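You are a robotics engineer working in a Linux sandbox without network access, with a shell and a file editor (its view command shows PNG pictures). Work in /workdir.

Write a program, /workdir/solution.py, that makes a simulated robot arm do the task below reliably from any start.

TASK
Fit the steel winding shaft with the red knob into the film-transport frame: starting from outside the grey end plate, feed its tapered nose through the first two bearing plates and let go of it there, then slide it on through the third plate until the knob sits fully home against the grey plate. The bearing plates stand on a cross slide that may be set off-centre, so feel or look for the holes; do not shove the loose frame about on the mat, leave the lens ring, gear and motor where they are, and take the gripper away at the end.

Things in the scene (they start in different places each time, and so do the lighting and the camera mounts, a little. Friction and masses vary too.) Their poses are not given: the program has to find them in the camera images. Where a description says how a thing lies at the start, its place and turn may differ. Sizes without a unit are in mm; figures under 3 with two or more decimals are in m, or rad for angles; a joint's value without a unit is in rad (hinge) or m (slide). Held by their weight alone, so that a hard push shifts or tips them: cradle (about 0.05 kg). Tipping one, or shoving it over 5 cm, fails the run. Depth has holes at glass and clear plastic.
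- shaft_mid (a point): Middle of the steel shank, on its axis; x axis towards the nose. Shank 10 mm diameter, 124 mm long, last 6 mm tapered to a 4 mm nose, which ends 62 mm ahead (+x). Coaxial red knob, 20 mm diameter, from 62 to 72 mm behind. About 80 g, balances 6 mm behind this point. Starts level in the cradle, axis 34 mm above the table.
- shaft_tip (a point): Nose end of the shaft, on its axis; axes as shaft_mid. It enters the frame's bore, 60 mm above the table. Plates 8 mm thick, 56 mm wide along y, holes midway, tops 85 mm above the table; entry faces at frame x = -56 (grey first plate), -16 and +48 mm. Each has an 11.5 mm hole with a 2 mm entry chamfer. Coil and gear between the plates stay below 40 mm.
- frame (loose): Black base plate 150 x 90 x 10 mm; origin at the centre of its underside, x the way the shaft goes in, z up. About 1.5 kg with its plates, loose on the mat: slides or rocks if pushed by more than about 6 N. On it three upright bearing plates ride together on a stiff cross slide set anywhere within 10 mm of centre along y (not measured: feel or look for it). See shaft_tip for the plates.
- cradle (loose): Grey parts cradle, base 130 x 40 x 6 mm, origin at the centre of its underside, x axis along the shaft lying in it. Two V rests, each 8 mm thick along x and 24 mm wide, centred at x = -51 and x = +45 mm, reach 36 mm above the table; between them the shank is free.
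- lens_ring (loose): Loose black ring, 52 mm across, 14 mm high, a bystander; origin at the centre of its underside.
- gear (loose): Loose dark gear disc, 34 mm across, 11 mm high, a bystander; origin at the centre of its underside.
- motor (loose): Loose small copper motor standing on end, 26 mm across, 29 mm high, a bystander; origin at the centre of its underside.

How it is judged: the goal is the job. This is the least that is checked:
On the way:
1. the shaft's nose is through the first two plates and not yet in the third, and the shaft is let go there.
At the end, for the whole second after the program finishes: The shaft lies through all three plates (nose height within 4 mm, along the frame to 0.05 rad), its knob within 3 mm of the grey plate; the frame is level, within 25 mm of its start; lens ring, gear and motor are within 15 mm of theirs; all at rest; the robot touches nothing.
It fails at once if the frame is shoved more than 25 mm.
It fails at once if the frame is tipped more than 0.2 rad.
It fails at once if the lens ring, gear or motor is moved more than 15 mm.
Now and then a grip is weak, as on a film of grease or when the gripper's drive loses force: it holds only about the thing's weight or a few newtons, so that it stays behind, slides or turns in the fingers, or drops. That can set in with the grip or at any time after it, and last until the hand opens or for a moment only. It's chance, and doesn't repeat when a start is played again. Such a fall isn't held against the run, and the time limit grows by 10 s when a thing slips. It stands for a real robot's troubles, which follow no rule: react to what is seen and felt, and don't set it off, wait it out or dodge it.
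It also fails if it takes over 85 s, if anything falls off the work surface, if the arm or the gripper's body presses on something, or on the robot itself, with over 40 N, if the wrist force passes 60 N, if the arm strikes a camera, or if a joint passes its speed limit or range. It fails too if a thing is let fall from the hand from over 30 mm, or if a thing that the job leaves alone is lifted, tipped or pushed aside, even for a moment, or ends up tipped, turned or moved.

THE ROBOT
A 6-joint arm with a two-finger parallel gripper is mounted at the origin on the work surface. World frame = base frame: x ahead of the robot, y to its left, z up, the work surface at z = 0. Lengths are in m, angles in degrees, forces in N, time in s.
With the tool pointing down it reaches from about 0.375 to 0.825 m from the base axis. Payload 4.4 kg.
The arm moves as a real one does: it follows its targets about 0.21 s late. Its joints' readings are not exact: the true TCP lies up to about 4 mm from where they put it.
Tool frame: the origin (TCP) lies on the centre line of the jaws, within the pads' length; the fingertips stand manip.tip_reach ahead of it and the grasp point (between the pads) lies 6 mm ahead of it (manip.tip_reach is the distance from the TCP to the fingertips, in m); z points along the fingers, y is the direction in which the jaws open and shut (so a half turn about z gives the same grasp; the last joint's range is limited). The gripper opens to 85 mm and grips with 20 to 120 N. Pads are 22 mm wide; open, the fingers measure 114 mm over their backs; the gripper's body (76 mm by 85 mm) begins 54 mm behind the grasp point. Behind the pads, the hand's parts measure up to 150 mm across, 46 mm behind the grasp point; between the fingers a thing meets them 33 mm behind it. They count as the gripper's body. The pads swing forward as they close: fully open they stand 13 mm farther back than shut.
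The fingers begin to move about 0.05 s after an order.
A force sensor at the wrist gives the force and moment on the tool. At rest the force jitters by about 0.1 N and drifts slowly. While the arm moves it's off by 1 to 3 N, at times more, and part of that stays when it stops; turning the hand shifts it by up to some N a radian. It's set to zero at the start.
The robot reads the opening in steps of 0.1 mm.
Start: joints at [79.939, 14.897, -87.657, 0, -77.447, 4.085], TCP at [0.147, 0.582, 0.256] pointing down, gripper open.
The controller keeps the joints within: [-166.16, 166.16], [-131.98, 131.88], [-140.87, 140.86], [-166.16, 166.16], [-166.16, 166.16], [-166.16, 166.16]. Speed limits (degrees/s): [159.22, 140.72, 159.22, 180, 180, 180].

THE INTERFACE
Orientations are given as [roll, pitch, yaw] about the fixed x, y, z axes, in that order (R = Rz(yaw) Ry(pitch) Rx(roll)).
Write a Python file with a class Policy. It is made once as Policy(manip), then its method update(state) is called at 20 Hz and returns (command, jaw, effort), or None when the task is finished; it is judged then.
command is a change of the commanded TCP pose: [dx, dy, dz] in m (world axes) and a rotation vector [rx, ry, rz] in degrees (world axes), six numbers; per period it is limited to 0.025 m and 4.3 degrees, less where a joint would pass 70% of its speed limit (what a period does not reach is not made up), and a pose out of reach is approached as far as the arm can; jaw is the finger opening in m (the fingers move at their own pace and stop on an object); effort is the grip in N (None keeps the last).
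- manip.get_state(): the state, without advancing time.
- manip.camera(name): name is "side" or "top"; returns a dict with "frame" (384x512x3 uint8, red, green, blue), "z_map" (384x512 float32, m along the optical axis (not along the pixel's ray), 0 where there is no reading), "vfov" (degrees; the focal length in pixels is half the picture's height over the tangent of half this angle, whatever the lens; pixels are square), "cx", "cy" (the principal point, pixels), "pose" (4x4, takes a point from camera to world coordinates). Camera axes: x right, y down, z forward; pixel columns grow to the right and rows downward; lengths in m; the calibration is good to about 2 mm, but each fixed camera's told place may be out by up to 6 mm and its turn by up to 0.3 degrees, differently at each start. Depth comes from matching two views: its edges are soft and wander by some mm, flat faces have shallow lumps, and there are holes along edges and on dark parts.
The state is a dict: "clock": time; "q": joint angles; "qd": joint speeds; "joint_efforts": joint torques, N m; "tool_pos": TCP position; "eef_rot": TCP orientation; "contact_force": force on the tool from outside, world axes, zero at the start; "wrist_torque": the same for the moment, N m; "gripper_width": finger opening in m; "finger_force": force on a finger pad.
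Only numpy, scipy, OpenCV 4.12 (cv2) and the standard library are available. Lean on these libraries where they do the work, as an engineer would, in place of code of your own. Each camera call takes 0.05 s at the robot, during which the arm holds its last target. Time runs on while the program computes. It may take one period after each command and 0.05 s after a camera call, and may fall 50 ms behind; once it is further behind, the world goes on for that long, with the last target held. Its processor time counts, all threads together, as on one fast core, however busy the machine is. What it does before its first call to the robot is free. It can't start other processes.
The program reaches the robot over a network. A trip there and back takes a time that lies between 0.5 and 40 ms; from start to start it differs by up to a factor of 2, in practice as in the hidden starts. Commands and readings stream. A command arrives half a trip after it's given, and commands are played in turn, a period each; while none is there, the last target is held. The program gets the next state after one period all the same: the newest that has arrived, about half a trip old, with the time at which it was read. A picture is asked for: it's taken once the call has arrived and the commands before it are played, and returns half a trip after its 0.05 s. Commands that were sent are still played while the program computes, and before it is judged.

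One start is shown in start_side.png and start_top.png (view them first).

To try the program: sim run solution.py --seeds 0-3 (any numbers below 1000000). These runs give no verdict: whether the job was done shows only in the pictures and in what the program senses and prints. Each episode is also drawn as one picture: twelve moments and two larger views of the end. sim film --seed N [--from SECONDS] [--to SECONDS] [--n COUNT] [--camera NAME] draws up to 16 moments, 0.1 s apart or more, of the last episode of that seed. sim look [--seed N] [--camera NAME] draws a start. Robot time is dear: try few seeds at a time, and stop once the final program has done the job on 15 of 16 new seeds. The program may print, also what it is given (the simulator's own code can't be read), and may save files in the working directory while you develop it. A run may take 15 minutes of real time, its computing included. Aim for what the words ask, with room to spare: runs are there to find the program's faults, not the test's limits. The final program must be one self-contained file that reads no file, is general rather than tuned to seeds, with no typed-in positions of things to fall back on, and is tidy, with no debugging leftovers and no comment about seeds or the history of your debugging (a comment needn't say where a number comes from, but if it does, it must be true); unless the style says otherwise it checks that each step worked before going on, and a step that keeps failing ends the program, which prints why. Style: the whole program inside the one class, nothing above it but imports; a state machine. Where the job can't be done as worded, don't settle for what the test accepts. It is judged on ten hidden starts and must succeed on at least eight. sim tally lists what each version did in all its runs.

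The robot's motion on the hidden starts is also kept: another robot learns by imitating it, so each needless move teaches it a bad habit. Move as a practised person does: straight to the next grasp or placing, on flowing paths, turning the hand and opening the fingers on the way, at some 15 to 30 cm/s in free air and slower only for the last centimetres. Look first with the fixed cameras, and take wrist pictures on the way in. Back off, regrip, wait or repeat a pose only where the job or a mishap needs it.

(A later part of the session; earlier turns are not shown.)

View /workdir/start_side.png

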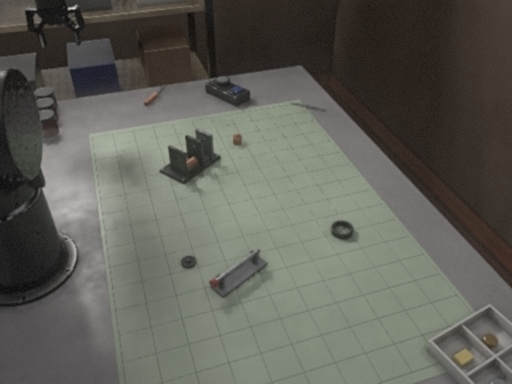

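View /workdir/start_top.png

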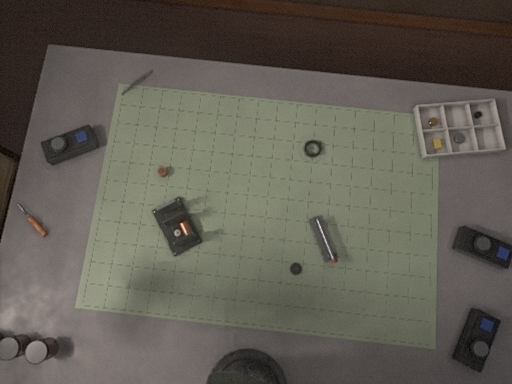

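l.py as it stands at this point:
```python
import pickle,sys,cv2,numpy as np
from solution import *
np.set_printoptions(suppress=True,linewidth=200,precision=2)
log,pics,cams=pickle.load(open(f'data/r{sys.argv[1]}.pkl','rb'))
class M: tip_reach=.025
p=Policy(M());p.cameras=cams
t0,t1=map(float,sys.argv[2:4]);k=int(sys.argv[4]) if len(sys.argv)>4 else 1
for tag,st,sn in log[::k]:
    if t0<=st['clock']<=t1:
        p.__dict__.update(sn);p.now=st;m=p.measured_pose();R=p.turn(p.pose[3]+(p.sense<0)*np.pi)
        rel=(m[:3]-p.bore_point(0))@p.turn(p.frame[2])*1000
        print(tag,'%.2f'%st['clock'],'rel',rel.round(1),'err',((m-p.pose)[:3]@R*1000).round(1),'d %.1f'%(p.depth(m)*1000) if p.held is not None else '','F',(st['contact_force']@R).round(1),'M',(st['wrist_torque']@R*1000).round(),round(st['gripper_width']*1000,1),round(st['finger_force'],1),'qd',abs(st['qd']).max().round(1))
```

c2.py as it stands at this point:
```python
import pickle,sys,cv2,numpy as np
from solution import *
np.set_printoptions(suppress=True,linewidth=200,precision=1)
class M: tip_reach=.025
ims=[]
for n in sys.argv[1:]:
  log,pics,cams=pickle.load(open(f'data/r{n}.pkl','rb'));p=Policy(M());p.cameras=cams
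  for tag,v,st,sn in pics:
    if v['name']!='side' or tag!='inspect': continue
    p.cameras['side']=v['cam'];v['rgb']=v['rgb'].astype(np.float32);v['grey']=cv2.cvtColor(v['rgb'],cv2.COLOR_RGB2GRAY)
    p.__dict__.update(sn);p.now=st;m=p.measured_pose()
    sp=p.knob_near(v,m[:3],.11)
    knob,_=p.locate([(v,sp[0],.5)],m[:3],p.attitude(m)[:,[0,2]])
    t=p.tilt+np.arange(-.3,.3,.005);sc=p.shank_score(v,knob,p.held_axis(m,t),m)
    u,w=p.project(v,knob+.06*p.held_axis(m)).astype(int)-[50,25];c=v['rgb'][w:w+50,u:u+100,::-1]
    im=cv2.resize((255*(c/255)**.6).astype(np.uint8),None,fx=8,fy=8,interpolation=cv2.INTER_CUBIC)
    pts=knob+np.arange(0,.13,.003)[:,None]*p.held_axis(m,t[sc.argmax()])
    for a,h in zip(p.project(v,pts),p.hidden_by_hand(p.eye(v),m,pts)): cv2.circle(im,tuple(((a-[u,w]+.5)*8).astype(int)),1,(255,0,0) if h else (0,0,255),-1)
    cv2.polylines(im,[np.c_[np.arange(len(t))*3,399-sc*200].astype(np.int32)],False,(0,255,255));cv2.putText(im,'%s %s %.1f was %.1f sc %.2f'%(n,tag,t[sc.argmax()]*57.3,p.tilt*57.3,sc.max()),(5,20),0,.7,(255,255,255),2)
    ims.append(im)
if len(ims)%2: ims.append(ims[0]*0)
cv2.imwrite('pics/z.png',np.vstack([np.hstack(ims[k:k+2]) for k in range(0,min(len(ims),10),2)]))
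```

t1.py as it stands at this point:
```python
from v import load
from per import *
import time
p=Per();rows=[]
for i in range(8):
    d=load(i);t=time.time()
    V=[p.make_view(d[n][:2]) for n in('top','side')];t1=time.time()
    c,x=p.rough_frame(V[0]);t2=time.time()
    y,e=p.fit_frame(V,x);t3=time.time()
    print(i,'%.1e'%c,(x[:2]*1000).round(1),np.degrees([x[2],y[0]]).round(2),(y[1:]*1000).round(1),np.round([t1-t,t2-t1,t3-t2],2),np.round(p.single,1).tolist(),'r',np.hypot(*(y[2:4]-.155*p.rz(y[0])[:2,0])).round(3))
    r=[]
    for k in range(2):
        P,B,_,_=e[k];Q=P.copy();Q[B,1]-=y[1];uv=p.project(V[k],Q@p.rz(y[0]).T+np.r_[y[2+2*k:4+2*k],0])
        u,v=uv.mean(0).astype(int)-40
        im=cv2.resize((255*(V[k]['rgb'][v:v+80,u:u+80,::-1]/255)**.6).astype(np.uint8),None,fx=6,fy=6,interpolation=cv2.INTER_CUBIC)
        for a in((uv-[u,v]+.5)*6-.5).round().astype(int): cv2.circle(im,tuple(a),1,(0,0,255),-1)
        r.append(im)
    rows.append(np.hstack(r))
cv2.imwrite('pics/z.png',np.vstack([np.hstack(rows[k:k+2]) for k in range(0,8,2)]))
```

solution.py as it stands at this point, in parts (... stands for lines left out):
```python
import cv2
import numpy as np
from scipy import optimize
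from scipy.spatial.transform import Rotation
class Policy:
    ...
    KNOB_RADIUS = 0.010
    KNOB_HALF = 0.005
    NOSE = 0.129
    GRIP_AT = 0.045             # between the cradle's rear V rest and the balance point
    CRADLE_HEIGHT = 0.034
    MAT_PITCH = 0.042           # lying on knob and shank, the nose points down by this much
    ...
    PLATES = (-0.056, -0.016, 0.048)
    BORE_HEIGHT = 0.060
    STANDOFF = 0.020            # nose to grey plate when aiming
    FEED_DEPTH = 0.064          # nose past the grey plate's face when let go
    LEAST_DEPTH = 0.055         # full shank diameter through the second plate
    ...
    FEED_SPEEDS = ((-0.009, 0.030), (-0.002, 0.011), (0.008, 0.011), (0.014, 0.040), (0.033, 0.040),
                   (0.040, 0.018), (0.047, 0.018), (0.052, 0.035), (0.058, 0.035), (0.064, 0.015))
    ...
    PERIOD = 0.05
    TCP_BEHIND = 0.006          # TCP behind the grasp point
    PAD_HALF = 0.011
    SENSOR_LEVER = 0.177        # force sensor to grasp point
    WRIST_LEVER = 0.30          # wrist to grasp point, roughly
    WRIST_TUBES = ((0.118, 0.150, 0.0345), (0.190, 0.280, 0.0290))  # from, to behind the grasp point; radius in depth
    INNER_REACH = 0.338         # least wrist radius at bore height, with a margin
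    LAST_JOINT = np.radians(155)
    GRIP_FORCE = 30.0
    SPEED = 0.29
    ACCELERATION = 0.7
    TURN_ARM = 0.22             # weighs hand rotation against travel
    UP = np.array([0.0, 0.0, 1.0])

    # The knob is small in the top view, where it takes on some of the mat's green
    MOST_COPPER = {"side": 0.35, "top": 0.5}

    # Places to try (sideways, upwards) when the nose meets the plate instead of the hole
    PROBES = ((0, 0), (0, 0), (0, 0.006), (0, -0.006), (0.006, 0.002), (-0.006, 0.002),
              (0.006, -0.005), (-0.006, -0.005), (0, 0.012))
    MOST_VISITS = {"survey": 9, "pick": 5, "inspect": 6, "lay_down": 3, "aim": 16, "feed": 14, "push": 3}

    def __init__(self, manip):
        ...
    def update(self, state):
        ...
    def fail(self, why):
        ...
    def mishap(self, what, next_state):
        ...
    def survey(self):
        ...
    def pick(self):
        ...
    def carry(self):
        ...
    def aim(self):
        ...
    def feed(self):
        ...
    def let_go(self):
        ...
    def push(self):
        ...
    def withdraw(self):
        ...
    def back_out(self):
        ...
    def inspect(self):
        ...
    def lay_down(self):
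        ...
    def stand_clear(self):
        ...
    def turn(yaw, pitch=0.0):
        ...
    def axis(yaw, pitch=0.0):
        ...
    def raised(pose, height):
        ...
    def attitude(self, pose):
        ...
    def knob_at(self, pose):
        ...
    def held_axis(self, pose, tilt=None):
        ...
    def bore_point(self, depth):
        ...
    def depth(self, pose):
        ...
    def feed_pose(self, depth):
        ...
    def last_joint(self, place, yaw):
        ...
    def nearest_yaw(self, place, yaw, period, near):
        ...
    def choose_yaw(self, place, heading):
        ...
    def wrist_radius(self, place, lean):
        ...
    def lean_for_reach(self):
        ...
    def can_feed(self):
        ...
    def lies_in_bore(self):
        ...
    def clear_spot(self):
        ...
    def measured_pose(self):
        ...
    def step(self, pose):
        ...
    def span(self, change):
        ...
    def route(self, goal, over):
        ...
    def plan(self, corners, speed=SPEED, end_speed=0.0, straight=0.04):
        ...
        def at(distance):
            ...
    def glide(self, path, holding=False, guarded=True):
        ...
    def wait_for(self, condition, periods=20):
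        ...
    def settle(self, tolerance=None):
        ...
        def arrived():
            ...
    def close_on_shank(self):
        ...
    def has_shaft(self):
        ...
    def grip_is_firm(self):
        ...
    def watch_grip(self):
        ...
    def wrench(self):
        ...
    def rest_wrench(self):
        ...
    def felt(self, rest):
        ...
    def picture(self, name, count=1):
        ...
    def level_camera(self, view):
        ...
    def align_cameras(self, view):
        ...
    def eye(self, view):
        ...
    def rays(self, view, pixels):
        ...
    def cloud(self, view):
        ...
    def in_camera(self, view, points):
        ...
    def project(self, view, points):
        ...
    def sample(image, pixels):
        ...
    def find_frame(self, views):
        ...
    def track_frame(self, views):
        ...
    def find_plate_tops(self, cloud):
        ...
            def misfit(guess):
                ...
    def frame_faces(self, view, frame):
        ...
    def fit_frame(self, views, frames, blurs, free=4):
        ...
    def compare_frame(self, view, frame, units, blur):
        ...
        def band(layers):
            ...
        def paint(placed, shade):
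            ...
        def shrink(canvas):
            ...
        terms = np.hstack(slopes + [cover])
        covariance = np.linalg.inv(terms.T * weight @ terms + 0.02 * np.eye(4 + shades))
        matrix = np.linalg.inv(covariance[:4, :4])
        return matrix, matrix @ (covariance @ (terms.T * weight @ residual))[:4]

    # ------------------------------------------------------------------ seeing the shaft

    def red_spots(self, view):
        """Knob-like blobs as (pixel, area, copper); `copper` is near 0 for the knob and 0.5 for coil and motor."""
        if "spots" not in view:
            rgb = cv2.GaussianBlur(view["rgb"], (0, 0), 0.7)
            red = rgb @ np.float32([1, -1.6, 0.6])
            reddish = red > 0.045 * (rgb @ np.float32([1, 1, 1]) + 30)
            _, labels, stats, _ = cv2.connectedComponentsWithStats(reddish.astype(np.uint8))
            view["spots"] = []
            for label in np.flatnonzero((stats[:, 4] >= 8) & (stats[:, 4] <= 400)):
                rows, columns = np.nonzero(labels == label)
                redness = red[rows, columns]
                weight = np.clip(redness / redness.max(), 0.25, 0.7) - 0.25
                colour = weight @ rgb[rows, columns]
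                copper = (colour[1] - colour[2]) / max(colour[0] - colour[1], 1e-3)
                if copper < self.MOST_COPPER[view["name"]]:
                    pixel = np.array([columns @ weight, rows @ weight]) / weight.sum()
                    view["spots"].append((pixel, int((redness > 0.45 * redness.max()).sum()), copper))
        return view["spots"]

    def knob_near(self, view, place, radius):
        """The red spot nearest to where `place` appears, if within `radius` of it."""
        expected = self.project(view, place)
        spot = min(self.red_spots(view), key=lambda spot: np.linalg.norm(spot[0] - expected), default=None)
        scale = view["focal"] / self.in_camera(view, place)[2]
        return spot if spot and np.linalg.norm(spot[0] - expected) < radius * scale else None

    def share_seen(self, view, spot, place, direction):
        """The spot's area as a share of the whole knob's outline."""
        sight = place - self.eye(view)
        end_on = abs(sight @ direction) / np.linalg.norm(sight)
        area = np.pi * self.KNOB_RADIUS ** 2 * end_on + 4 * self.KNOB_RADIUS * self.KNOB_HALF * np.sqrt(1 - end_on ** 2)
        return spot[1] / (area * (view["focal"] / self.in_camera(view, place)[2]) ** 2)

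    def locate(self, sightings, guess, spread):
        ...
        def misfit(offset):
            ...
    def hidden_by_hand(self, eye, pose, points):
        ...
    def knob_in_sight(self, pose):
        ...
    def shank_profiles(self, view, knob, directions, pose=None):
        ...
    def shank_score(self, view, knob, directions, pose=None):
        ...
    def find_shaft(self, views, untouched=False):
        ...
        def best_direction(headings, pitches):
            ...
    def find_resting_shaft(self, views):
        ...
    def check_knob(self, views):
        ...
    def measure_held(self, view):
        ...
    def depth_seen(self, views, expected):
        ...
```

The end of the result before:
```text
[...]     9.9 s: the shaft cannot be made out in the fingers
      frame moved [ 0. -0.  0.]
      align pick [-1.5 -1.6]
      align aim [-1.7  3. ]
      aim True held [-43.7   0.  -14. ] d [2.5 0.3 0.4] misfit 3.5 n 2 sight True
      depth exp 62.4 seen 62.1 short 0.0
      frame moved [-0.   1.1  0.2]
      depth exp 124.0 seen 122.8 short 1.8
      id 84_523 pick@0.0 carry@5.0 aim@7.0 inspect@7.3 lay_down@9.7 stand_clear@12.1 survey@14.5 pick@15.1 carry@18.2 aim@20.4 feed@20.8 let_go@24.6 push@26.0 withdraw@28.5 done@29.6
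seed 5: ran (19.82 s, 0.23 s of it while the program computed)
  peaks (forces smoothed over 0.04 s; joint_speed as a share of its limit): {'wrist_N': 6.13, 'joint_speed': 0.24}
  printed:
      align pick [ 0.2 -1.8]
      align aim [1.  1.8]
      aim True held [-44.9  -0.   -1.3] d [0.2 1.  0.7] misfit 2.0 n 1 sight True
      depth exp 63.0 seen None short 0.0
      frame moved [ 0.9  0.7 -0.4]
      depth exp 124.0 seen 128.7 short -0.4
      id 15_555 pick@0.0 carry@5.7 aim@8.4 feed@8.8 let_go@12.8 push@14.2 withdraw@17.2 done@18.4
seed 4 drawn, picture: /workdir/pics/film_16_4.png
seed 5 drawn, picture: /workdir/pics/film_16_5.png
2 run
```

```bash
cd /workdir; python3 l.py 84_523 4.3 7.4 2; python3 l.py 15_555 8.0 18 3; cat > c3.py <<'E'
import pickle,sys,cv2,numpy as np
from solution import *
class M: tip_reach=.025
ims=[]
for n in sys.argv[1:]:
  log,pics,cams=pickle.load(open(f'data/r{n}.pkl','rb'));p=Policy(M());p.cameras=cams
  for tag,v,st,sn in pics:
    if tag in('survey','pick'): continue
    p.cameras[v['name']]=v['cam'];v['rgb']=v['rgb'].astype(np.float32)
    p.__dict__.update(sn);p.now=st;m=p.measured_pose()
    k=p.knob_at(m) if p.held is not None else p.bore_point(-.005)
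    u,w=p.project(v,k).astype(int)-[32,32];c=np.pad(v['rgb'],((50,50),(50,50),(0,0)))[w+50:w+114,u+50:u+114,::-1]
    im=cv2.resize((255*(c/255)**.6).astype(np.uint8),None,fx=5,fy=5,interpolation=cv2.INTER_CUBIC)
    f=lambda a:tuple(((a-[u,w]+.5)*5).astype(int))
    cv2.circle(im,f(p.project(v,k)),3,(0,255,0),-1);sp=p.knob_near(v,k,.03);t=''
    if sp: cv2.circle(im,f(sp[0]),2,(255,0,0),-1);t='%.2f cu%.2f'%(p.share_seen(v,sp,k,p.axis(m[3])),sp[2])
    cv2.putText(im,'%s %s %s'%(n,tag,t),(5,15),0,.5,(0,255,255),1);ims.append(im)
while len(ims)%6: ims.append(ims[0]*0)
cv2.imwrite('pics/z.png',np.vstack([np.hstack(ims[k:k+6]) for k in range(0,min(len(ims),36),6)]))
E
python3 c3.py 84_523 15_555
```

View /workdir/pics/z.png

```text
pick 4.32 rel [-324.6  -24.7  -15.6] err [-1.3  1.2 10.4]  F [-0.1 -0.3 -0.7] M [-12. -13.   1.] 38.0 0.0 qd 6.5
pick 4.42 rel [-324.7  -25.7  -20.2] err [-1.2  0.2  5.8]  F [ 0.2 -0.  -0. ] M [ -1. -16.   3.] 33.3 0.0 qd 4.4
pick 4.52 rel [-324.7  -25.8  -23.2] err [-1.2  0.1  2.8]  F [ 0.4  0.1 -0.2] M [  9. -11.  -3.] 24.1 0.0 qd 2.1
pick 4.62 rel [-324.7  -25.9  -24.4] err [-1.2 -0.  -0.4]  F [ 0.4  0.1 -0.2] M [ 13. -15.   5.] 24.0 0.0 qd 1.0
pick 4.72 rel [-324.7  -26.   -24.5] err [-1.2 -0.1 -0.4]  F [0.2 0.1 0.1] M [12. -8.  8.] 21.3 0.0 qd 0.1
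pick 4.82 rel [-324.5  -26.   -24.5] err [-1.  -0.  -0.5]  F [ 0.3 -0.1  0.2] M [-1. -6. -5.] 15.2 0.0 qd 1.2
pick 4.92 rel [-323.9  -26.1  -24.5] err [-0.4  0.  -0.5]  F [ 0.2 -0.4  0.7] M [-50.  48. -22.] 9.5 10.9 qd 0.5
carry 5.02 rel [-323.5  -26.2  -24.5] err [ 0.1  0.  -4.2] d -238.2 F [-0.5 -0.   1.9] M [  1. 155.   4.] 8.7 29.6 qd 1.2
carry 5.12 rel [-323.3  -26.3  -24.5] err [  0.3  -0.1 -14. ] d -238.0 F [0.1 0.5 0.1] M [103.  26.   5.] 8.7 29.4 qd 0.6
carry 5.22 rel [-323.2  -26.2  -23.3] err [  0.3   0.1 -29.7] d -237.9 F [ 0.4 -0.5 -1.5] M [-15.  -4.  -2.] 8.7 29.3 qd 7.0
carry 5.32 rel [-322.9  -24.3  -17.9] err [ -0.8   1.6 -45.5] d -237.6 F [ 0.3 -0.1 -1.5] M [18.  0.  4.] 8.7 29.3 qd 11.9
carry 5.42 rel [-322.9  -23.9   -4.8] err [ -7.   -0.1 -49.8] d -237.6 F [ 0.3  0.6 -2.1] M [18. -1.  1.] 8.7 29.3 qd 17.9
carry 5.52 rel [-322.3  -25.6   15.1] err [-18.   -5.6 -43.8] d -237.0 F [ 0.3 -0.1 -2. ] M [ 8. 16.  5.] 8.6 32.4 qd 19.9
carry 5.62 rel [-318.6  -27.6   35.9] err [-33.  -12.4 -33.9] d -233.3 F [ 0.1 -0.5 -0.4] M [-7. 44. -4.] 8.6 32.2 qd 18.9
carry 5.72 rel [-309.4  -27.6   53.1] err [-50.3 -17.5 -23.8] d -224.3 F [-1.1 -0.4  0.4] M [18. 62.  7.] 8.6 32.2 qd 16.5
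carry 5.82 rel [-293.4  -28.1   67.3] err [-62.2 -21.4 -12.4] d -208.4 F [-1.6  0.2 -0.1] M [20. 63. -4.] 8.6 32.2 qd 21.1
carry 5.92 rel [-270.9  -28.7   78.5] err [-68.1 -24.   -1.3] d -186.1 F [-1.1 -0.3 -0.8] M [-14.  43.   3.] 8.6 32.3 qd 27.0
carry 6.02 rel [-244.4  -25.9   84.5] err [-70.4 -22.8   6.2] d -159.8 F [-0.2 -0.5  0.2] M [1. 8. 3.] 8.6 32.3 qd 30.0
carry 6.12 rel [-216.4  -22.    86.8] err [-70.7 -20.2  12.6] d -132.0 F [-0.2  0.1 -1.2] M [25. 20.  6.] 8.6 32.3 qd 31.4
carry 6.22 rel [-188.2  -18.    86.6] err [-64.7 -17.   19.8] d -103.8 F [ 0.6 -0.9 -0.6] M [ 5. 15. -2.] 8.6 32.3 qd 31.4
carry 6.38 rel [-148.   -10.5   83.7] err [-38.  -10.   26.6] d -63.8 F [ 0.6  0.5 -1.2] M [ 69. -37.   3.] 8.6 32.3 qd 22.1
carry 6.47 rel [-130.3   -9.5   81.3] err [-25.9  -9.4  35.9] d -46.2 F [-0.7 -0.2 -1. ] M [ 18. -12.  -1.] 8.6 32.3 qd 17.3
carry 6.58 rel [-116.1   -8.8   74.6] err [-12.   -8.8  45. ] d -31.9 F [ 0.9 -0.4 -0.5] M [ -3. -36.  -1.] 8.6 32.3 qd 12.8
carry 6.67 rel [-107.7   -6.3   60.8] err [-3.5 -6.3 43.6] d -23.5 F [ 0.2 -0.6 -0.3] M [ -3. -32.  -0.] 8.6 32.3 qd 15.2
carry 6.78 rel [-105.2   -2.5   42.2] err [-1.1 -2.5 33.3] d -21.1 F [ 0.3  0.1 -1.9] M [ 3. -2.  1.] 8.6 32.3 qd 16.1
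carry 6.88 rel [-105.5    0.9   24.6] err [-1.3  0.9 20.4] d -21.3 F [ 0.1 -0.4 -1.9] M [ 6. 20.  5.] 8.6 32.3 qd 13.5
carry 6.97 rel [-105.7    2.2   12.3] err [-1.6  2.2 10.9] d -21.6 F [-0.4 -1.  -1.4] M [-2. 28.  3.] 8.6 32.3 qd 10.0
aim 7.08 rel [-105.3    1.7    6.2] err [-1.1  1.7  4.7] d -21.1 F [-0.4 -0.  -1.1] M [ 2. 22. -1.] 8.6 32.3 qd 6.5
aim 7.17 rel [-104.5    0.4    4.2] err [-0.4  0.4  2.8] d -20.4 F [-0.1 -0.4 -0.9] M [-11.  15.   5.] 8.6 32.3 qd 3.5
aim 7.28 rel [-103.9   -0.5    3.9] err [ 0.2 -0.5  2.5] d -19.8 F [-0.1 -0.5 -0.6] M [-16.  15.   6.] 8.6 32.3 qd 1.6
carry 8.07 rel [-96.2  -9.6  60.6] err [ 7.9 -9.6 43.4] d -12.1 F [ 2.  -0.4  0.1] M [  8. -64. -28.] 8.7 29.5 qd 16.8
carry 8.22 rel [-98.4  -2.9  39.3] err [ 5.7 -2.9 33.7] d -14.3 F [ 2.3 -0.5 -1.2] M [-49. -73. -25.] 8.7 29.5 qd 17.5
carry 8.38 rel [-105.1   -1.    14.8] err [-1.  -1.  13.5] d -21.0 F [ 1.6 -1.4 -2.1] M [-67. -68. -25.] 8.7 29.5 qd 15.2
aim 8.53 rel [-106.9   -0.1    3. ] err [-2.8 -0.1  1.6] d -22.8 F [ 1.4 -0.8 -1.4] M [-57. -78. -32.] 8.7 29.5 qd 5.9
aim 8.68 rel [-104.9    0.3    1.8] err [-0.8  0.3  0.4] d -20.8 F [ 1.8 -0.8 -0.7] M [-50. -89. -36.] 8.7 29.5 qd 1.8
feed 8.94 rel [-105.8   -1.     1.3] err [-3.3  0.2  0.4] d -21.5 F [ 1.3 -0.9 -0.7] M [-53. -69. -32.] 8.7 29.5 qd 0.2
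feed 9.09 rel [-105.5   -0.8    1.4] err [-7.4  0.3  0.7] d -21.2 F [ 1.3 -0.8 -0.6] M [-56. -78. -29.] 8.7 29.5 qd 0.4
feed 9.24 rel [-104.6   -0.3    1.1] err [-11.1   0.7   0.5] d -20.3 F [ 0.9 -0.8 -0.3] M [-39. -38. -37.] 8.7 29.5 qd 3.4
feed 9.39 rel [-98.1  -0.4   1.5] err [-8.6  0.6  0.9] d -13.8 F [ 1.5 -0.8 -0.8] M [-44. -65. -23.] 8.7 29.5 qd 7.5
feed 9.54 rel [-92.7  -0.5   0.6] err [-5.8  0.6  0. ] d -8.5 F [ 1.5 -1.1 -0.9] M [-61. -91. -26.] 8.7 29.5 qd 5.7
feed 9.69 rel [-89.8  -0.4  -0. ] err [-4.6  0.6 -0.7] d -5.6 F [ 1.6 -0.9 -0.5] M [-48. -84. -33.] 8.7 29.5 qd 2.6
feed 9.84 rel [-86.8  -0.5   0.9] err [-3.2  0.6  0.3] d -2.5 F [ 1.3 -0.8 -0.5] M [-43. -88. -30.] 8.7 29.5 qd 2.1
feed 9.99 rel [-84.3  -0.5   1.6] err [-2.4  0.5  1. ] d -0.0 F [ 1.6 -1.  -0.7] M [-52. -83. -27.] 8.7 29.5 qd 1.8
feed 10.14 rel [-82.7  -0.6   1.4] err [-2.5  0.5  0.8] d 1.6 F [ 1.7 -0.6 -1. ] M [-40. -89. -29.] 8.7 29.5 qd 2.1
feed 10.29 rel [-81.2  -0.9   1.1] err [-2.6  0.1  0.5] d 3.1 F [ 1.3 -0.9 -1.1] M [-64. -83. -30.] 8.7 29.5 qd 1.8
feed 10.44 rel [-79.5  -0.9   1.1] err [-2.5  0.1  0.5] d 4.8 F [ 1.4 -0.5 -0.6] M [-46. -85. -32.] 8.7 29.5 qd 1.7
feed 10.59 rel [-77.7  -0.9   1.2] err [-2.4  0.1  0.6] d 6.6 F [ 1.3 -0.6 -0.9] M [-21. -54. -15.] 8.7 29.5 qd 1.5
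feed 10.74 rel [-76.   -0.9   1.2] err [-3.8 -0.   0.6] d 8.3 F [ 0.5  0.5 -0.5] M [176.  93.  63.] 8.7 29.6 qd 1.8
feed 10.89 rel [-73.8  -0.8   1.2] err [-4.9 -0.4  0.6] d 10.5 F [ 0.6  1.  -0.2] M [302.  -1. 120.] 8.7 29.7 qd 2.7
feed 11.04 rel [-70.4  -0.6   1.3] err [-7.5 -0.6  0.6] d 13.9 F [1.  0.8 0.1] M [229. -21.  83.] 8.7 29.7 qd 3.4
feed 11.19 rel [-65.8  -0.2   1.4] err [-8.9 -0.4  0.7] d 18.5 F [ 1.3 -0.  -0.7] M [ 96. -32.  30.] 8.7 29.6 qd 5.3
feed 11.34 rel [-60.1   0.1   1.4] err [-9.2 -0.2  0.7] d 24.2 F [ 1.4 -0.8 -0.8] M [-36. -59. -19.] 8.7 29.5 qd 6.2
feed 11.49 rel [-54.7   0.4   1. ] err [-8.8  0.1  0.4] d 29.6 F [ 1.2 -0.3 -0.4] M [-24. -70. -13.] 8.7 29.6 qd 5.7
feed 11.64 rel [-49.3   0.4   0.9] err [-6.4  0.1  0.3] d 35.0 F [ 1.5 -0.6  0.1] M [-10. -85. -14.] 8.7 29.6 qd 5.3
feed 11.79 rel [-45.1   0.4   1. ] err [-4.9  0.1  0.3] d 39.2 F [ 0.8 -0.8 -0.5] M [-37. -67. -20.] 8.7 29.6 qd 3.4
feed 11.94 rel [-42.2   0.5   1.2] err [-4.7  0.1  0.5] d 42.1 F [ 1.5 -0.8 -0.9] M [-48. -71. -28.] 8.7 29.5 qd 2.8
feed 12.09 rel [-39.3   0.5   1.6] err [-4.9  0.1  0.9] d 45.0 F [ 1.7 -0.7 -0.7] M [-50. -79. -32.] 8.7 29.5 qd 2.9
feed 12.24 rel [-36.4   0.5   1.5] err [-6.8  0.2  0.8] d 47.9 F [ 1.5 -0.9 -0.4] M [-51. -77. -30.] 8.7 29.5 qd 3.1
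feed 12.39 rel [-32.8   0.5   1.4] err [-8.4  0.2  0.7] d 51.4 F [ 1.5 -1.2 -0.6] M [-61. -68. -33.] 8.7 29.5 qd 4.4
feed 12.54 rel [-27.9   0.5   1.4] err [-7.1  0.2  0.7] d 56.4 F [ 1.4 -1.1 -0.9] M [-51. -59. -17.] 8.7 29.5 qd 5.5
feed 12.69 rel [-23.3   0.5   1. ] err [-3.4  0.2  0.3] d 61.0 F [ 1.4 -0.9 -0.7] M [-51. -74. -14.] 8.7 29.5 qd 4.3
let_go 12.90 rel [-20.4   0.5   0.8] err [-0.4  0.2  0.1] d 63.9 F [ 1.1 -0.5  0.1] M [-15. -65. -17.] 8.7 29.6 qd 0.6
let_go 13.05 rel [-20.3   0.5   0.9] err [2.9 0.2 0.2]  F [ 1.4 -0.7  0.2] M [-46. -72. -23.] 28.3 0.0 qd 0.2
let_go 13.20 rel [-20.3   0.5   0.9] err [19.1  0.2  0.2]  F [ 1.4 -0.8 -0. ] M [-50. -83. -26.] 32.0 0.0 qd 0.2
let_go 13.35 rel [-25.1   0.9   1.2] err [35.7  0.5  0.5]  F [ 2.4 -0.4 -0. ] M [ -61. -158.  -22.] 32.0 0.0 qd 13.8
let_go 13.50 rel [-47.4   2.5  -0.1] err [30.2  2.2 -0.8]  F [ 1.4 -0.8 -0.2] M [-50. -85. -23.] 32.0 0.0 qd 23.6
let_go 13.65 rel [-65.9   3.3   2.6] err [21.2  2.9  1.9]  F [ 1.  -0.9  0.1] M [-43. -66. -36.] 32.0 0.0 qd 18.9
let_go 13.80 rel [-78.    2.2   4. ] err [11.6  1.9  3.3]  F [ 1.4 -0.8  0.1] M [-49. -94. -40.] 32.0 0.0 qd 11.0
let_go 13.95 rel [-86.3   1.1   2.4] err [3.4 0.8 1.7]  F [ 1.4 -1.   0.2] M [-45. -64. -37.] 32.0 0.0 qd 4.6
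let_go 14.10 rel [-89.1   0.7   0.9] err [0.5 0.3 0.2]  F [ 1.2 -0.7 -0.1] M [-48. -77. -36.] 20.0 0.0 qd 0.6
push 14.25 rel [-89.4   0.5   0.6] err [ 0.2  0.2 -0.1]  F [ 1.7 -1.   0. ] M [-50. -94. -36.] 0.3 0.0 qd 0.2
push 14.40 rel [-89.9   0.6   0.3] err [-2.7  0.2 -0.4]  F [ 1.6 -0.9  0.1] M [-56. -87. -31.] 0.0 0.0 qd 0.6
push 14.55 rel [-89.8   0.5   0.6] err [-8.5  0.2 -0.1]  F [ 1.5 -0.9  0.2] M [-56. -89. -30.] 0.0 0.0 qd 0.1
push 14.70 rel [-89.    0.5   0.7] err [-16.5   0.1   0. ]  F [ 0.9 -0.8 -0.2] M [-63. -44. -27.] 0.0 0.0 qd 3.7
push 14.85 rel [-79.6  -0.4   2.4] err [-16.1  -0.7   1.7]  F [ 1.1 -1.2  0.5] M [-32. -26. -23.] 0.0 0.1 qd 11.3
push 15.00 rel [-69.4  -1.3   1.4] err [-11.9  -1.6   0.6]  F [-3.6  1.   6.1] M [261. 809.  16.] 0.0 2.7 qd 11.2
push 15.15 rel [-61.6  -0.9  -0.4] err [-6.5 -1.2 -1.1]  F [ 1.6 -0.7 -0.1] M [-51. -79. -21.] 0.0 0.0 qd 6.9
push 15.30 rel [-56.7  -0.1  -0.1] err [-7.4 -0.4 -0.8]  F [ 0.9 -1.  -0.5] M [-43. -53. -20.] 0.0 0.1 qd 2.7
push 15.45 rel [-52.6   0.3   2. ] err [-8.1 -0.   1.3]  F [ 1.1 -0.9 -0.1] M [-41. -35. -27.] 0.0 0.1 qd 5.0
push 15.60 rel [-46.5   0.4   2.7] err [-5.9  0.   2. ]  F [ 1.5 -0.5 -0.3] M [-38. -73. -31.] 0.0 0.1 qd 6.1
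push 15.75 rel [-43.2   0.5   1. ] err [-6.3  0.1  0.3]  F [ 1.  -0.8 -0.1] M [-49. -42. -21.] 0.0 0.1 qd 4.8
push 15.90 rel [-40.1   0.5   0.5] err [-6.9  0.2 -0.2]  F [ 0.7 -1.  -0.2] M [-47. -42. -18.] 0.0 0.1 qd 3.9
push 16.05 rel [-35.7   0.5   1.5] err [-6.2  0.2  0.8]  F [ 1.1 -0.9 -0.2] M [-56. -45. -18.] 0.0 0.1 qd 4.2
push 16.20 rel [-31.7   0.5   1.7] err [-5.   0.1  1. ]  F [ 1.2 -0.9 -0.3] M [-46. -66. -26.] 0.0 0.1 qd 3.8
push 16.35 rel [-28.6   0.5   1.3] err [-3.7  0.2  0.6]  F [ 1.2 -1.1  0.2] M [-66. -54. -19.] 0.0 0.1 qd 3.3
push 16.50 rel [-26.3   0.5   1. ] err [-2.7  0.2  0.3]  F [ 1.5 -1.2  0.2] M [-88. -58. -29.] 0.0 0.1 qd 2.1
push 16.65 rel [-24.6   0.5   1.2] err [-2.   0.2  0.5]  F [ 1.3 -0.7  0.1] M [-46. -57. -34.] 0.0 0.1 qd 1.3
push 16.80 rel [-23.2   0.5   1.5] err [-1.6  0.2  0.8]  F [ 1.  -0.9  0.2] M [-48. -55. -15.] 0.0 0.1 qd 1.1
push 16.95 rel [-22.1   0.5   1.5] err [-1.6  0.2  0.8]  F [ 1.1 -1.   0.2] M [-44. -42. -24.] 0.0 0.1 qd 1.1
push 17.10 rel [-21.1   0.5   1.3] err [-1.7  0.2  0.6]  F [ 1.1 -1.   0.2] M [-50. -33. -16.] 0.0 0.1 qd 1.1
withdraw 17.25 rel [-20.6   0.5   1.1] err [0.4 0.2 0.4]  F [-3.2 -1.   4.5] M [-58. 723.  -7.] 0.0 2.3 qd 1.0
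withdraw 17.40 rel [-20.    0.5   1.1] err [10.8  0.2 -1.5]  F [-3.  -0.9  3.2] M [-78. 652.  -8.] 0.0 2.1 qd 0.3
withdraw 17.55 rel [-20.9   0.5   1.5] err [ 19.4   0.2 -18.6]  F [ 1.7 -1.1  0.3] M [ -58. -119.  -15.] 0.0 0.0 qd 4.9
withdraw 17.70 rel [-33.2   1.8   6.1] err [ 13.    1.5 -48.3]  F [ 0.8 -1.  -1.8] M [-44. -73. -22.] 0.0 0.0 qd 20.2
withdraw 17.85 rel [-43.3   2.6  29.2] err [  5.5   2.3 -63.9]  F [ 0.2 -1.8 -1.4] M [-76. -88. -23.] 0.0 0.0 qd 27.5
withdraw 18.00 rel [-50.6   3.2  62.8] err [ -1.2   2.9 -55.4]  F [ 1.3 -1.  -0.3] M [-80. -66. -18.] 0.0 0.0 qd 28.8
```

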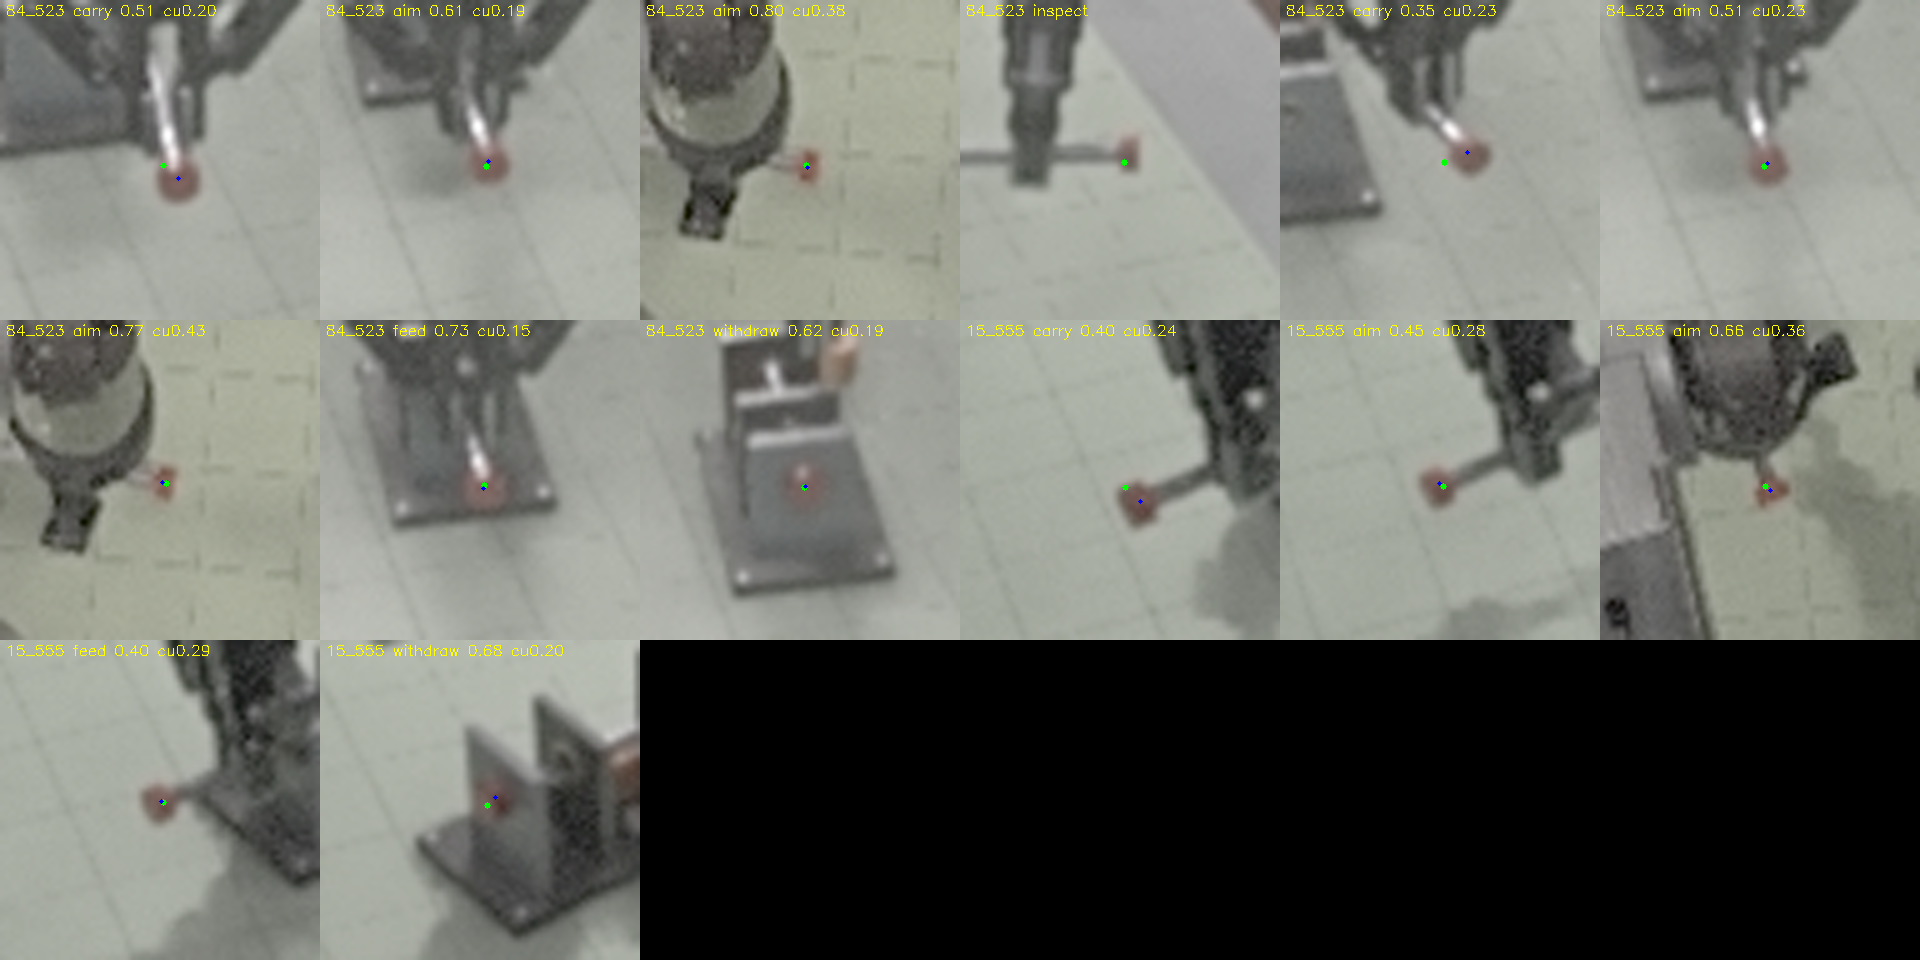

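```bash
cd /workdir; cat > ed.py <<'E'
import re
class Ed:
    def __init__(e): e.s=open('solution.py').read()
    def rep(e,a,b):
        assert e.s.count(a)==1,(e.s.count(a),a); e.s=e.s.replace(a,b)
    def meth(e,name,new):
        m=re.search(r'    def %s\(self.*?(?=\n\n    (def |@|# ---)|\Z)'%name,e.s,re.S); e.s=e.s[:m.start()]+new.strip('\n')+e.s[m.end():]
    def save(e): open('solution.py','w').write(e.s.rstrip('\n')+'\n')
E
python3 - <<'E'
from ed import Ed
e=Ed()
e.meth('red_spots','''
    def red_spots(self, view):
        """Blobs redder than their surroundings, as (pixel, area, copper).

        `copper` is near 0.1 for the knob and 0.5 for the coil and the motor.
        """
        if "spots" not in view:
            rgb = cv2.GaussianBlur(view["rgb"], (0, 0), 0.7)
            red = (rgb @ np.float32([1, -1.6, 0.6])) / np.sqrt(rgb @ np.float32([1, 1, 1]) + 30)
            around = cv2.medianBlur(np.clip(128 + 50 * red, 0, 255).astype(np.uint8), 25)
            excess = red - (around - 127.5) / 50
            _, labels, stats, _ = cv2.connectedComponentsWithStats((excess > 0.55).astype(np.uint8))
            view["spots"] = []
            for label in np.flatnonzero((stats[:, 4] >= 10) & (stats[:, 4] <= 500)):
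                left, top, width, height, _ = stats[label]
                rows, columns = np.nonzero(labels[top:top + height, left:left + width] == label)
                rows, columns = rows + top, columns + left
                if red[rows, columns].max() < 0.6:
                    continue
                level = excess[rows, columns] / excess[rows, columns].max()
                colour = rgb[rows, columns][level > 0.8].mean(0)
                copper = (colour[1] - colour[2]) / max(colour[0] - colour[1], 1e-3)
                if copper < self.MOST_COPPER[view["name"]]:
                    weight = np.clip(level, 0.3, 0.7) - 0.3
                    view["spots"].append((np.array([columns @ weight, rows @ weight]) / weight.sum(),
                                          int((level > 0.45).sum()), copper))
        return view["spots"]
''')
e.rep('{"side": 0.35, "top": 0.5}','{"side": 0.38, "top": 0.5}')
e.save()
E
OMP_NUM_THREADS=1 python3 t4.py | grep tri; python3 c3.py 84_523 15_555; cat > c4.py <<'E'
import pickle,sys,numpy as np,glob
from solution import *
class M: tip_reach=.025
for f in glob.glob('data/r*.pkl'):
  log,pics,cams=pickle.load(open(f,'rb'));p=Policy(M())
  for tag,v,st,sn in pics:
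    v['rgb']=v['rgb'].astype(np.float32)
    print(f,tag,v['name'],[(s[0].round().tolist(),s[1],round(float(s[2]),2)) for s in p.red_spots(v)])
E
python3 c4.py;python3 l.py 84_523 24.5 28.6 3
```

View /workdir/pics/z.png

```text
     tri [ 0.5  0.7 -2.5]
     tri [-0.1 -0.1  0.4]
     tri [-0.4 -1.   2.8]
     tri [ 0.8  0.8 -2.6]
     tri [-0.2 -0.3  0.7]
     tri [-0.5 -0.6  2.2]
     tri [-0.7 -0.8  2.8]
     tri [-0.1 -0.1  0.2]
data/r15_555.pkl survey top [([64.0, 171.0], 18, -31170.03), ([397.0, 195.0], 44, 0.15), ([38.0, 269.0], 181, 0.4)]
data/r15_555.pkl survey side [([140.0, 104.0], 100, 0.28), ([309.0, 352.0], 76, 0.06)]
data/r15_555.pkl pick side [([140.0, 105.0], 99, 0.28), ([309.0, 352.0], 73, 0.06)]
data/r15_555.pkl carry side [([140.0, 105.0], 98, 0.29), ([206.0, 208.0], 40, 0.18)]
data/r15_555.pkl aim side [([140.0, 105.0], 97, 0.28), ([181.0, 212.0], 36, 0.23)]
data/r15_555.pkl aim top [([63.0, 172.0], 25, -33092.89), ([260.0, 251.0], 30, 0.31), ([38.0, 269.0], 181, 0.4)]
data/r15_555.pkl feed side [([140.0, 105.0], 101, 0.28), ([213.0, 198.0], 37, 0.25)]
data/r15_555.pkl withdraw side [([140.0, 105.0], 96, 0.28), ([236.0, 187.0], 42, 0.17)]
data/r84_523.pkl survey top [([331.0, 211.0], 41, 0.21), ([39.0, 229.0], 173, 0.41), ([1.0, 338.0], 30, 0.48), ([27.0, 341.0], 74, 0.47), ([55.0, 346.0], 87, 0.47)]
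data/r84_523.pkl survey side [([157.0, 91.0], 80, 0.32), ([275.0, 261.0], 78, 0.1)]
data/r84_523.pkl pick side [([156.0, 91.0], 93, 0.32), ([59.0, 115.0], 18, 0.34), ([48.0, 118.0], 26, 0.34), ([275.0, 261.0], 82, 0.09)]
data/r84_523.pkl carry side [([157.0, 91.0], 92, 0.31), ([59.0, 115.0], 14, 0.34), ([48.0, 118.0], 19, 0.36), ([261.0, 178.0], 55, 0.16)]
data/r84_523.pkl aim side [([157.0, 91.0], 86, 0.32), ([60.0, 116.0], 12, 0.35), ([48.0, 118.0], 22, 0.33), ([248.0, 185.0], 51, 0.16)]
data/r84_523.pkl aim top [([256.0, 200.0], 30, 0.32), ([39.0, 230.0], 174, 0.41), ([26.0, 341.0], 69, 0.47), ([54.0, 346.0], 97, 0.46)]
data/r84_523.pkl inspect side [([156.0, 91.0], 87, 0.32), ([48.0, 118.0], 20, 0.36), ([328.0, 141.0], 32, 0.35)]
data/r84_523.pkl survey top [([252.0, 135.0], 33, 0.34), ([2.0, 338.0], 27, 0.45), ([26.0, 341.0], 52, 0.48)]
data/r84_523.pkl survey side [([157.0, 91.0], 79, 0.32), ([59.0, 116.0], 55, 0.38), ([324.0, 178.0], 39, 0.29)]
data/r84_523.pkl survey side [([157.0, 91.0], 83, 0.31), ([59.0, 116.0], 58, 0.38), ([324.0, 178.0], 38, 0.29)]
data/r84_523.pkl pick side [([156.0, 91.0], 85, 0.32), ([60.0, 115.0], 11, 0.34), ([48.0, 118.0], 21, 0.35), ([324.0, 178.0], 39, 0.3)]
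data/r84_523.pkl carry side [([157.0, 91.0], 84, 0.32), ([48.0, 118.0], 21, 0.34), ([273.0, 158.0], 46, 0.2)]
data/r84_523.pkl aim side [([157.0, 91.0], 87, 0.32), ([48.0, 118.0], 25, 0.32), ([248.0, 186.0], 49, 0.2)]
data/r84_523.pkl aim top [([255.0, 200.0], 30, 0.36), ([39.0, 230.0], 175, 0.41), ([1.0, 338.0], 26, 0.46), ([27.0, 341.0], 64, 0.45), ([55.0, 346.0], 92, 0.49)]
data/r84_523.pkl feed side [([157.0, 91.0], 81, 0.32), ([59.0, 115.0], 16, 0.35), ([48.0, 118.0], 20, 0.33), ([241.0, 166.0], 62, 0.14)]
data/r84_523.pkl withdraw side [([157.0, 91.0], 84, 0.31), ([48.0, 118.0], 19, 0.35), ([238.0, 152.0], 47, 0.17)]
let_go 24.62 rel [-25.5  -0.2  13.9] err [-1.8  0.1  0.4] d 62.4 F [ 0.  -0.1 -1. ] M [-13.  11.  15.] 8.3 31.1 qd 2.2
let_go 24.82 rel [-23.4  -0.2  13.9] err [1.6 0.2 0.3]  F [-0.1 -0.5  0.2] M [-10.   5.   2.] 20.4 0.0 qd 0.4
let_go 24.98 rel [-23.4  -0.2  13.9] err [13.7  0.2  0.4]  F [-0.1 -0.3 -0. ] M [-8.  6.  8.] 32.0 0.0 qd 0.1
let_go 25.12 rel [-25.1  -0.9  13.9] err [33.8 -0.5  0.4]  F [ 0.6 -0.1 -0.1] M [ 31. -58.   5.] 32.0 0.0 qd 6.9
let_go 25.27 rel [-41.4  -1.7  13.6] err [35.6 -1.4  0.1]  F [ 1.1 -0.4 -0.3] M [-24. -26.   3.] 32.0 0.0 qd 14.6
let_go 25.43 rel [-64.4   0.9  13.6] err [22.7  1.2  0.1]  F [-0.2 -0.2 -0.8] M [ 0. 20.  4.] 32.0 0.0 qd 13.5
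let_go 25.57 rel [-79.3  -0.6  15.8] err [10.5 -0.3  2.3]  F [-0.8 -0.6 -0.2] M [-5. 20.  3.] 32.0 0.0 qd 8.0
let_go 25.73 rel [-86.7  -1.1  15.5] err [ 3.2 -0.8  2. ]  F [-0.3 -0.1 -0.3] M [-7. 16.  3.] 32.0 0.0 qd 3.3
let_go 25.88 rel [-88.7  -0.6  14.6] err [ 1.2 -0.3  1.1]  F [-0.2 -0.2  0.2] M [-5.  6.  4.] 20.0 0.0 qd 1.1
push 26.02 rel [-89.   -0.5  14.3] err [ 0.9 -0.1  0.8]  F [-0.  -0.4  0.2] M [-2.  1.  7.] 0.3 0.0 qd 0.3
push 26.18 rel [-89.2  -0.5  14.3] err [-1.8 -0.2  0.8]  F [-0.  -0.4  0.3] M [-15.   3.  10.] 0.0 0.0 qd 0.2
push 26.32 rel [-89.3  -0.5  14.3] err [-7.8 -0.1  0.7]  F [ 0.1 -0.5  0.2] M [-12.  -8.   2.] 0.0 0.0 qd 0.3
push 26.48 rel [-88.3  -0.2  14.3] err [-15.6   0.1   0.7]  F [-0.3 -0.   0.1] M [-4. 24. -2.] 0.0 0.0 qd 4.0
push 26.62 rel [-81.3   1.9  13.5] err [-17.7   2.2  -0.1]  F [-0.3 -0.3  0.5] M [ 5. 31.  3.] 0.0 0.1 qd 6.9
push 26.77 rel [-70.9   0.9  13.3] err [-16.2   1.2  -0.2]  F [-1.8 -0.1  1.3] M [ 79. 269.   2.] 0.0 0.7 qd 6.9
push 26.93 rel [-60.7  -1.1  13.5] err [-12.9  -0.8  -0. ]  F [-0.3 -0.   0.5] M [43. 50. -3.] 0.0 0.1 qd 6.0
push 27.07 rel [-52.4  -1.   13.4] err [-8.9 -0.7 -0.1]  F [0.  0.1 0. ] M [15. 34.  5.] 0.0 0.1 qd 4.8
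push 27.23 rel [-46.6  -0.7  13.9] err [-6.8 -0.4  0.4]  F [-0.2 -0.2  0.1] M [-4. 38. 11.] 0.0 0.1 qd 3.4
push 27.38 rel [-42.4  -0.8  14.2] err [-6.4 -0.4  0.7]  F [-0.1 -0.4 -0.1] M [-11.  35.   0.] 0.0 0.1 qd 2.6
push 27.52 rel [-38.6  -0.7  14.3] err [-6.4 -0.3  0.7]  F [-0.5 -0.3  0.1] M [-4. 41. -6.] 0.0 0.1 qd 2.6
push 27.68 rel [-34.9  -0.5  14.1] err [-6.2 -0.2  0.6]  F [-0.6 -0.   0.4] M [-8. 54.  3.] 0.0 0.1 qd 2.5
push 27.82 rel [-31.1  -0.5  14.1] err [-4.9 -0.2  0.6]  F [-0.7 -0.2  0.7] M [-5. 54.  1.] 0.0 0.1 qd 2.4
push 27.98 rel [-27.9  -0.5  14.1] err [-3.4 -0.1  0.5]  F [-0.4 -0.2 -0. ] M [-6. 46. -1.] 0.0 0.1 qd 1.9
push 28.12 rel [-25.6  -0.4  14.1] err [-2.3 -0.1  0.5]  F [-0.3 -0.3  0. ] M [-12.  37.  -2.] 0.0 0.1 qd 1.3
push 28.27 rel [-24.1  -0.4  14.1] err [-1.8 -0.1  0.6]  F [-0.7 -0.4 -0.1] M [-12.  45.   5.] 0.0 0.1 qd 0.8
push 28.43 rel [-23.2  -0.3  14.1] err [-1.2  0.   0.6]  F [-4.5 -0.5  1.2] M [-12. 770. -11.] 0.0 2.0 qd 0.8
withdraw 28.57 rel [-22.3  -0.4  14.1] err [ 7.1 -0.1  0.5]  F [-4.1  0.   1.2] M [ 27. 707.  -7.] -0.0 1.9 qd 0.4
```

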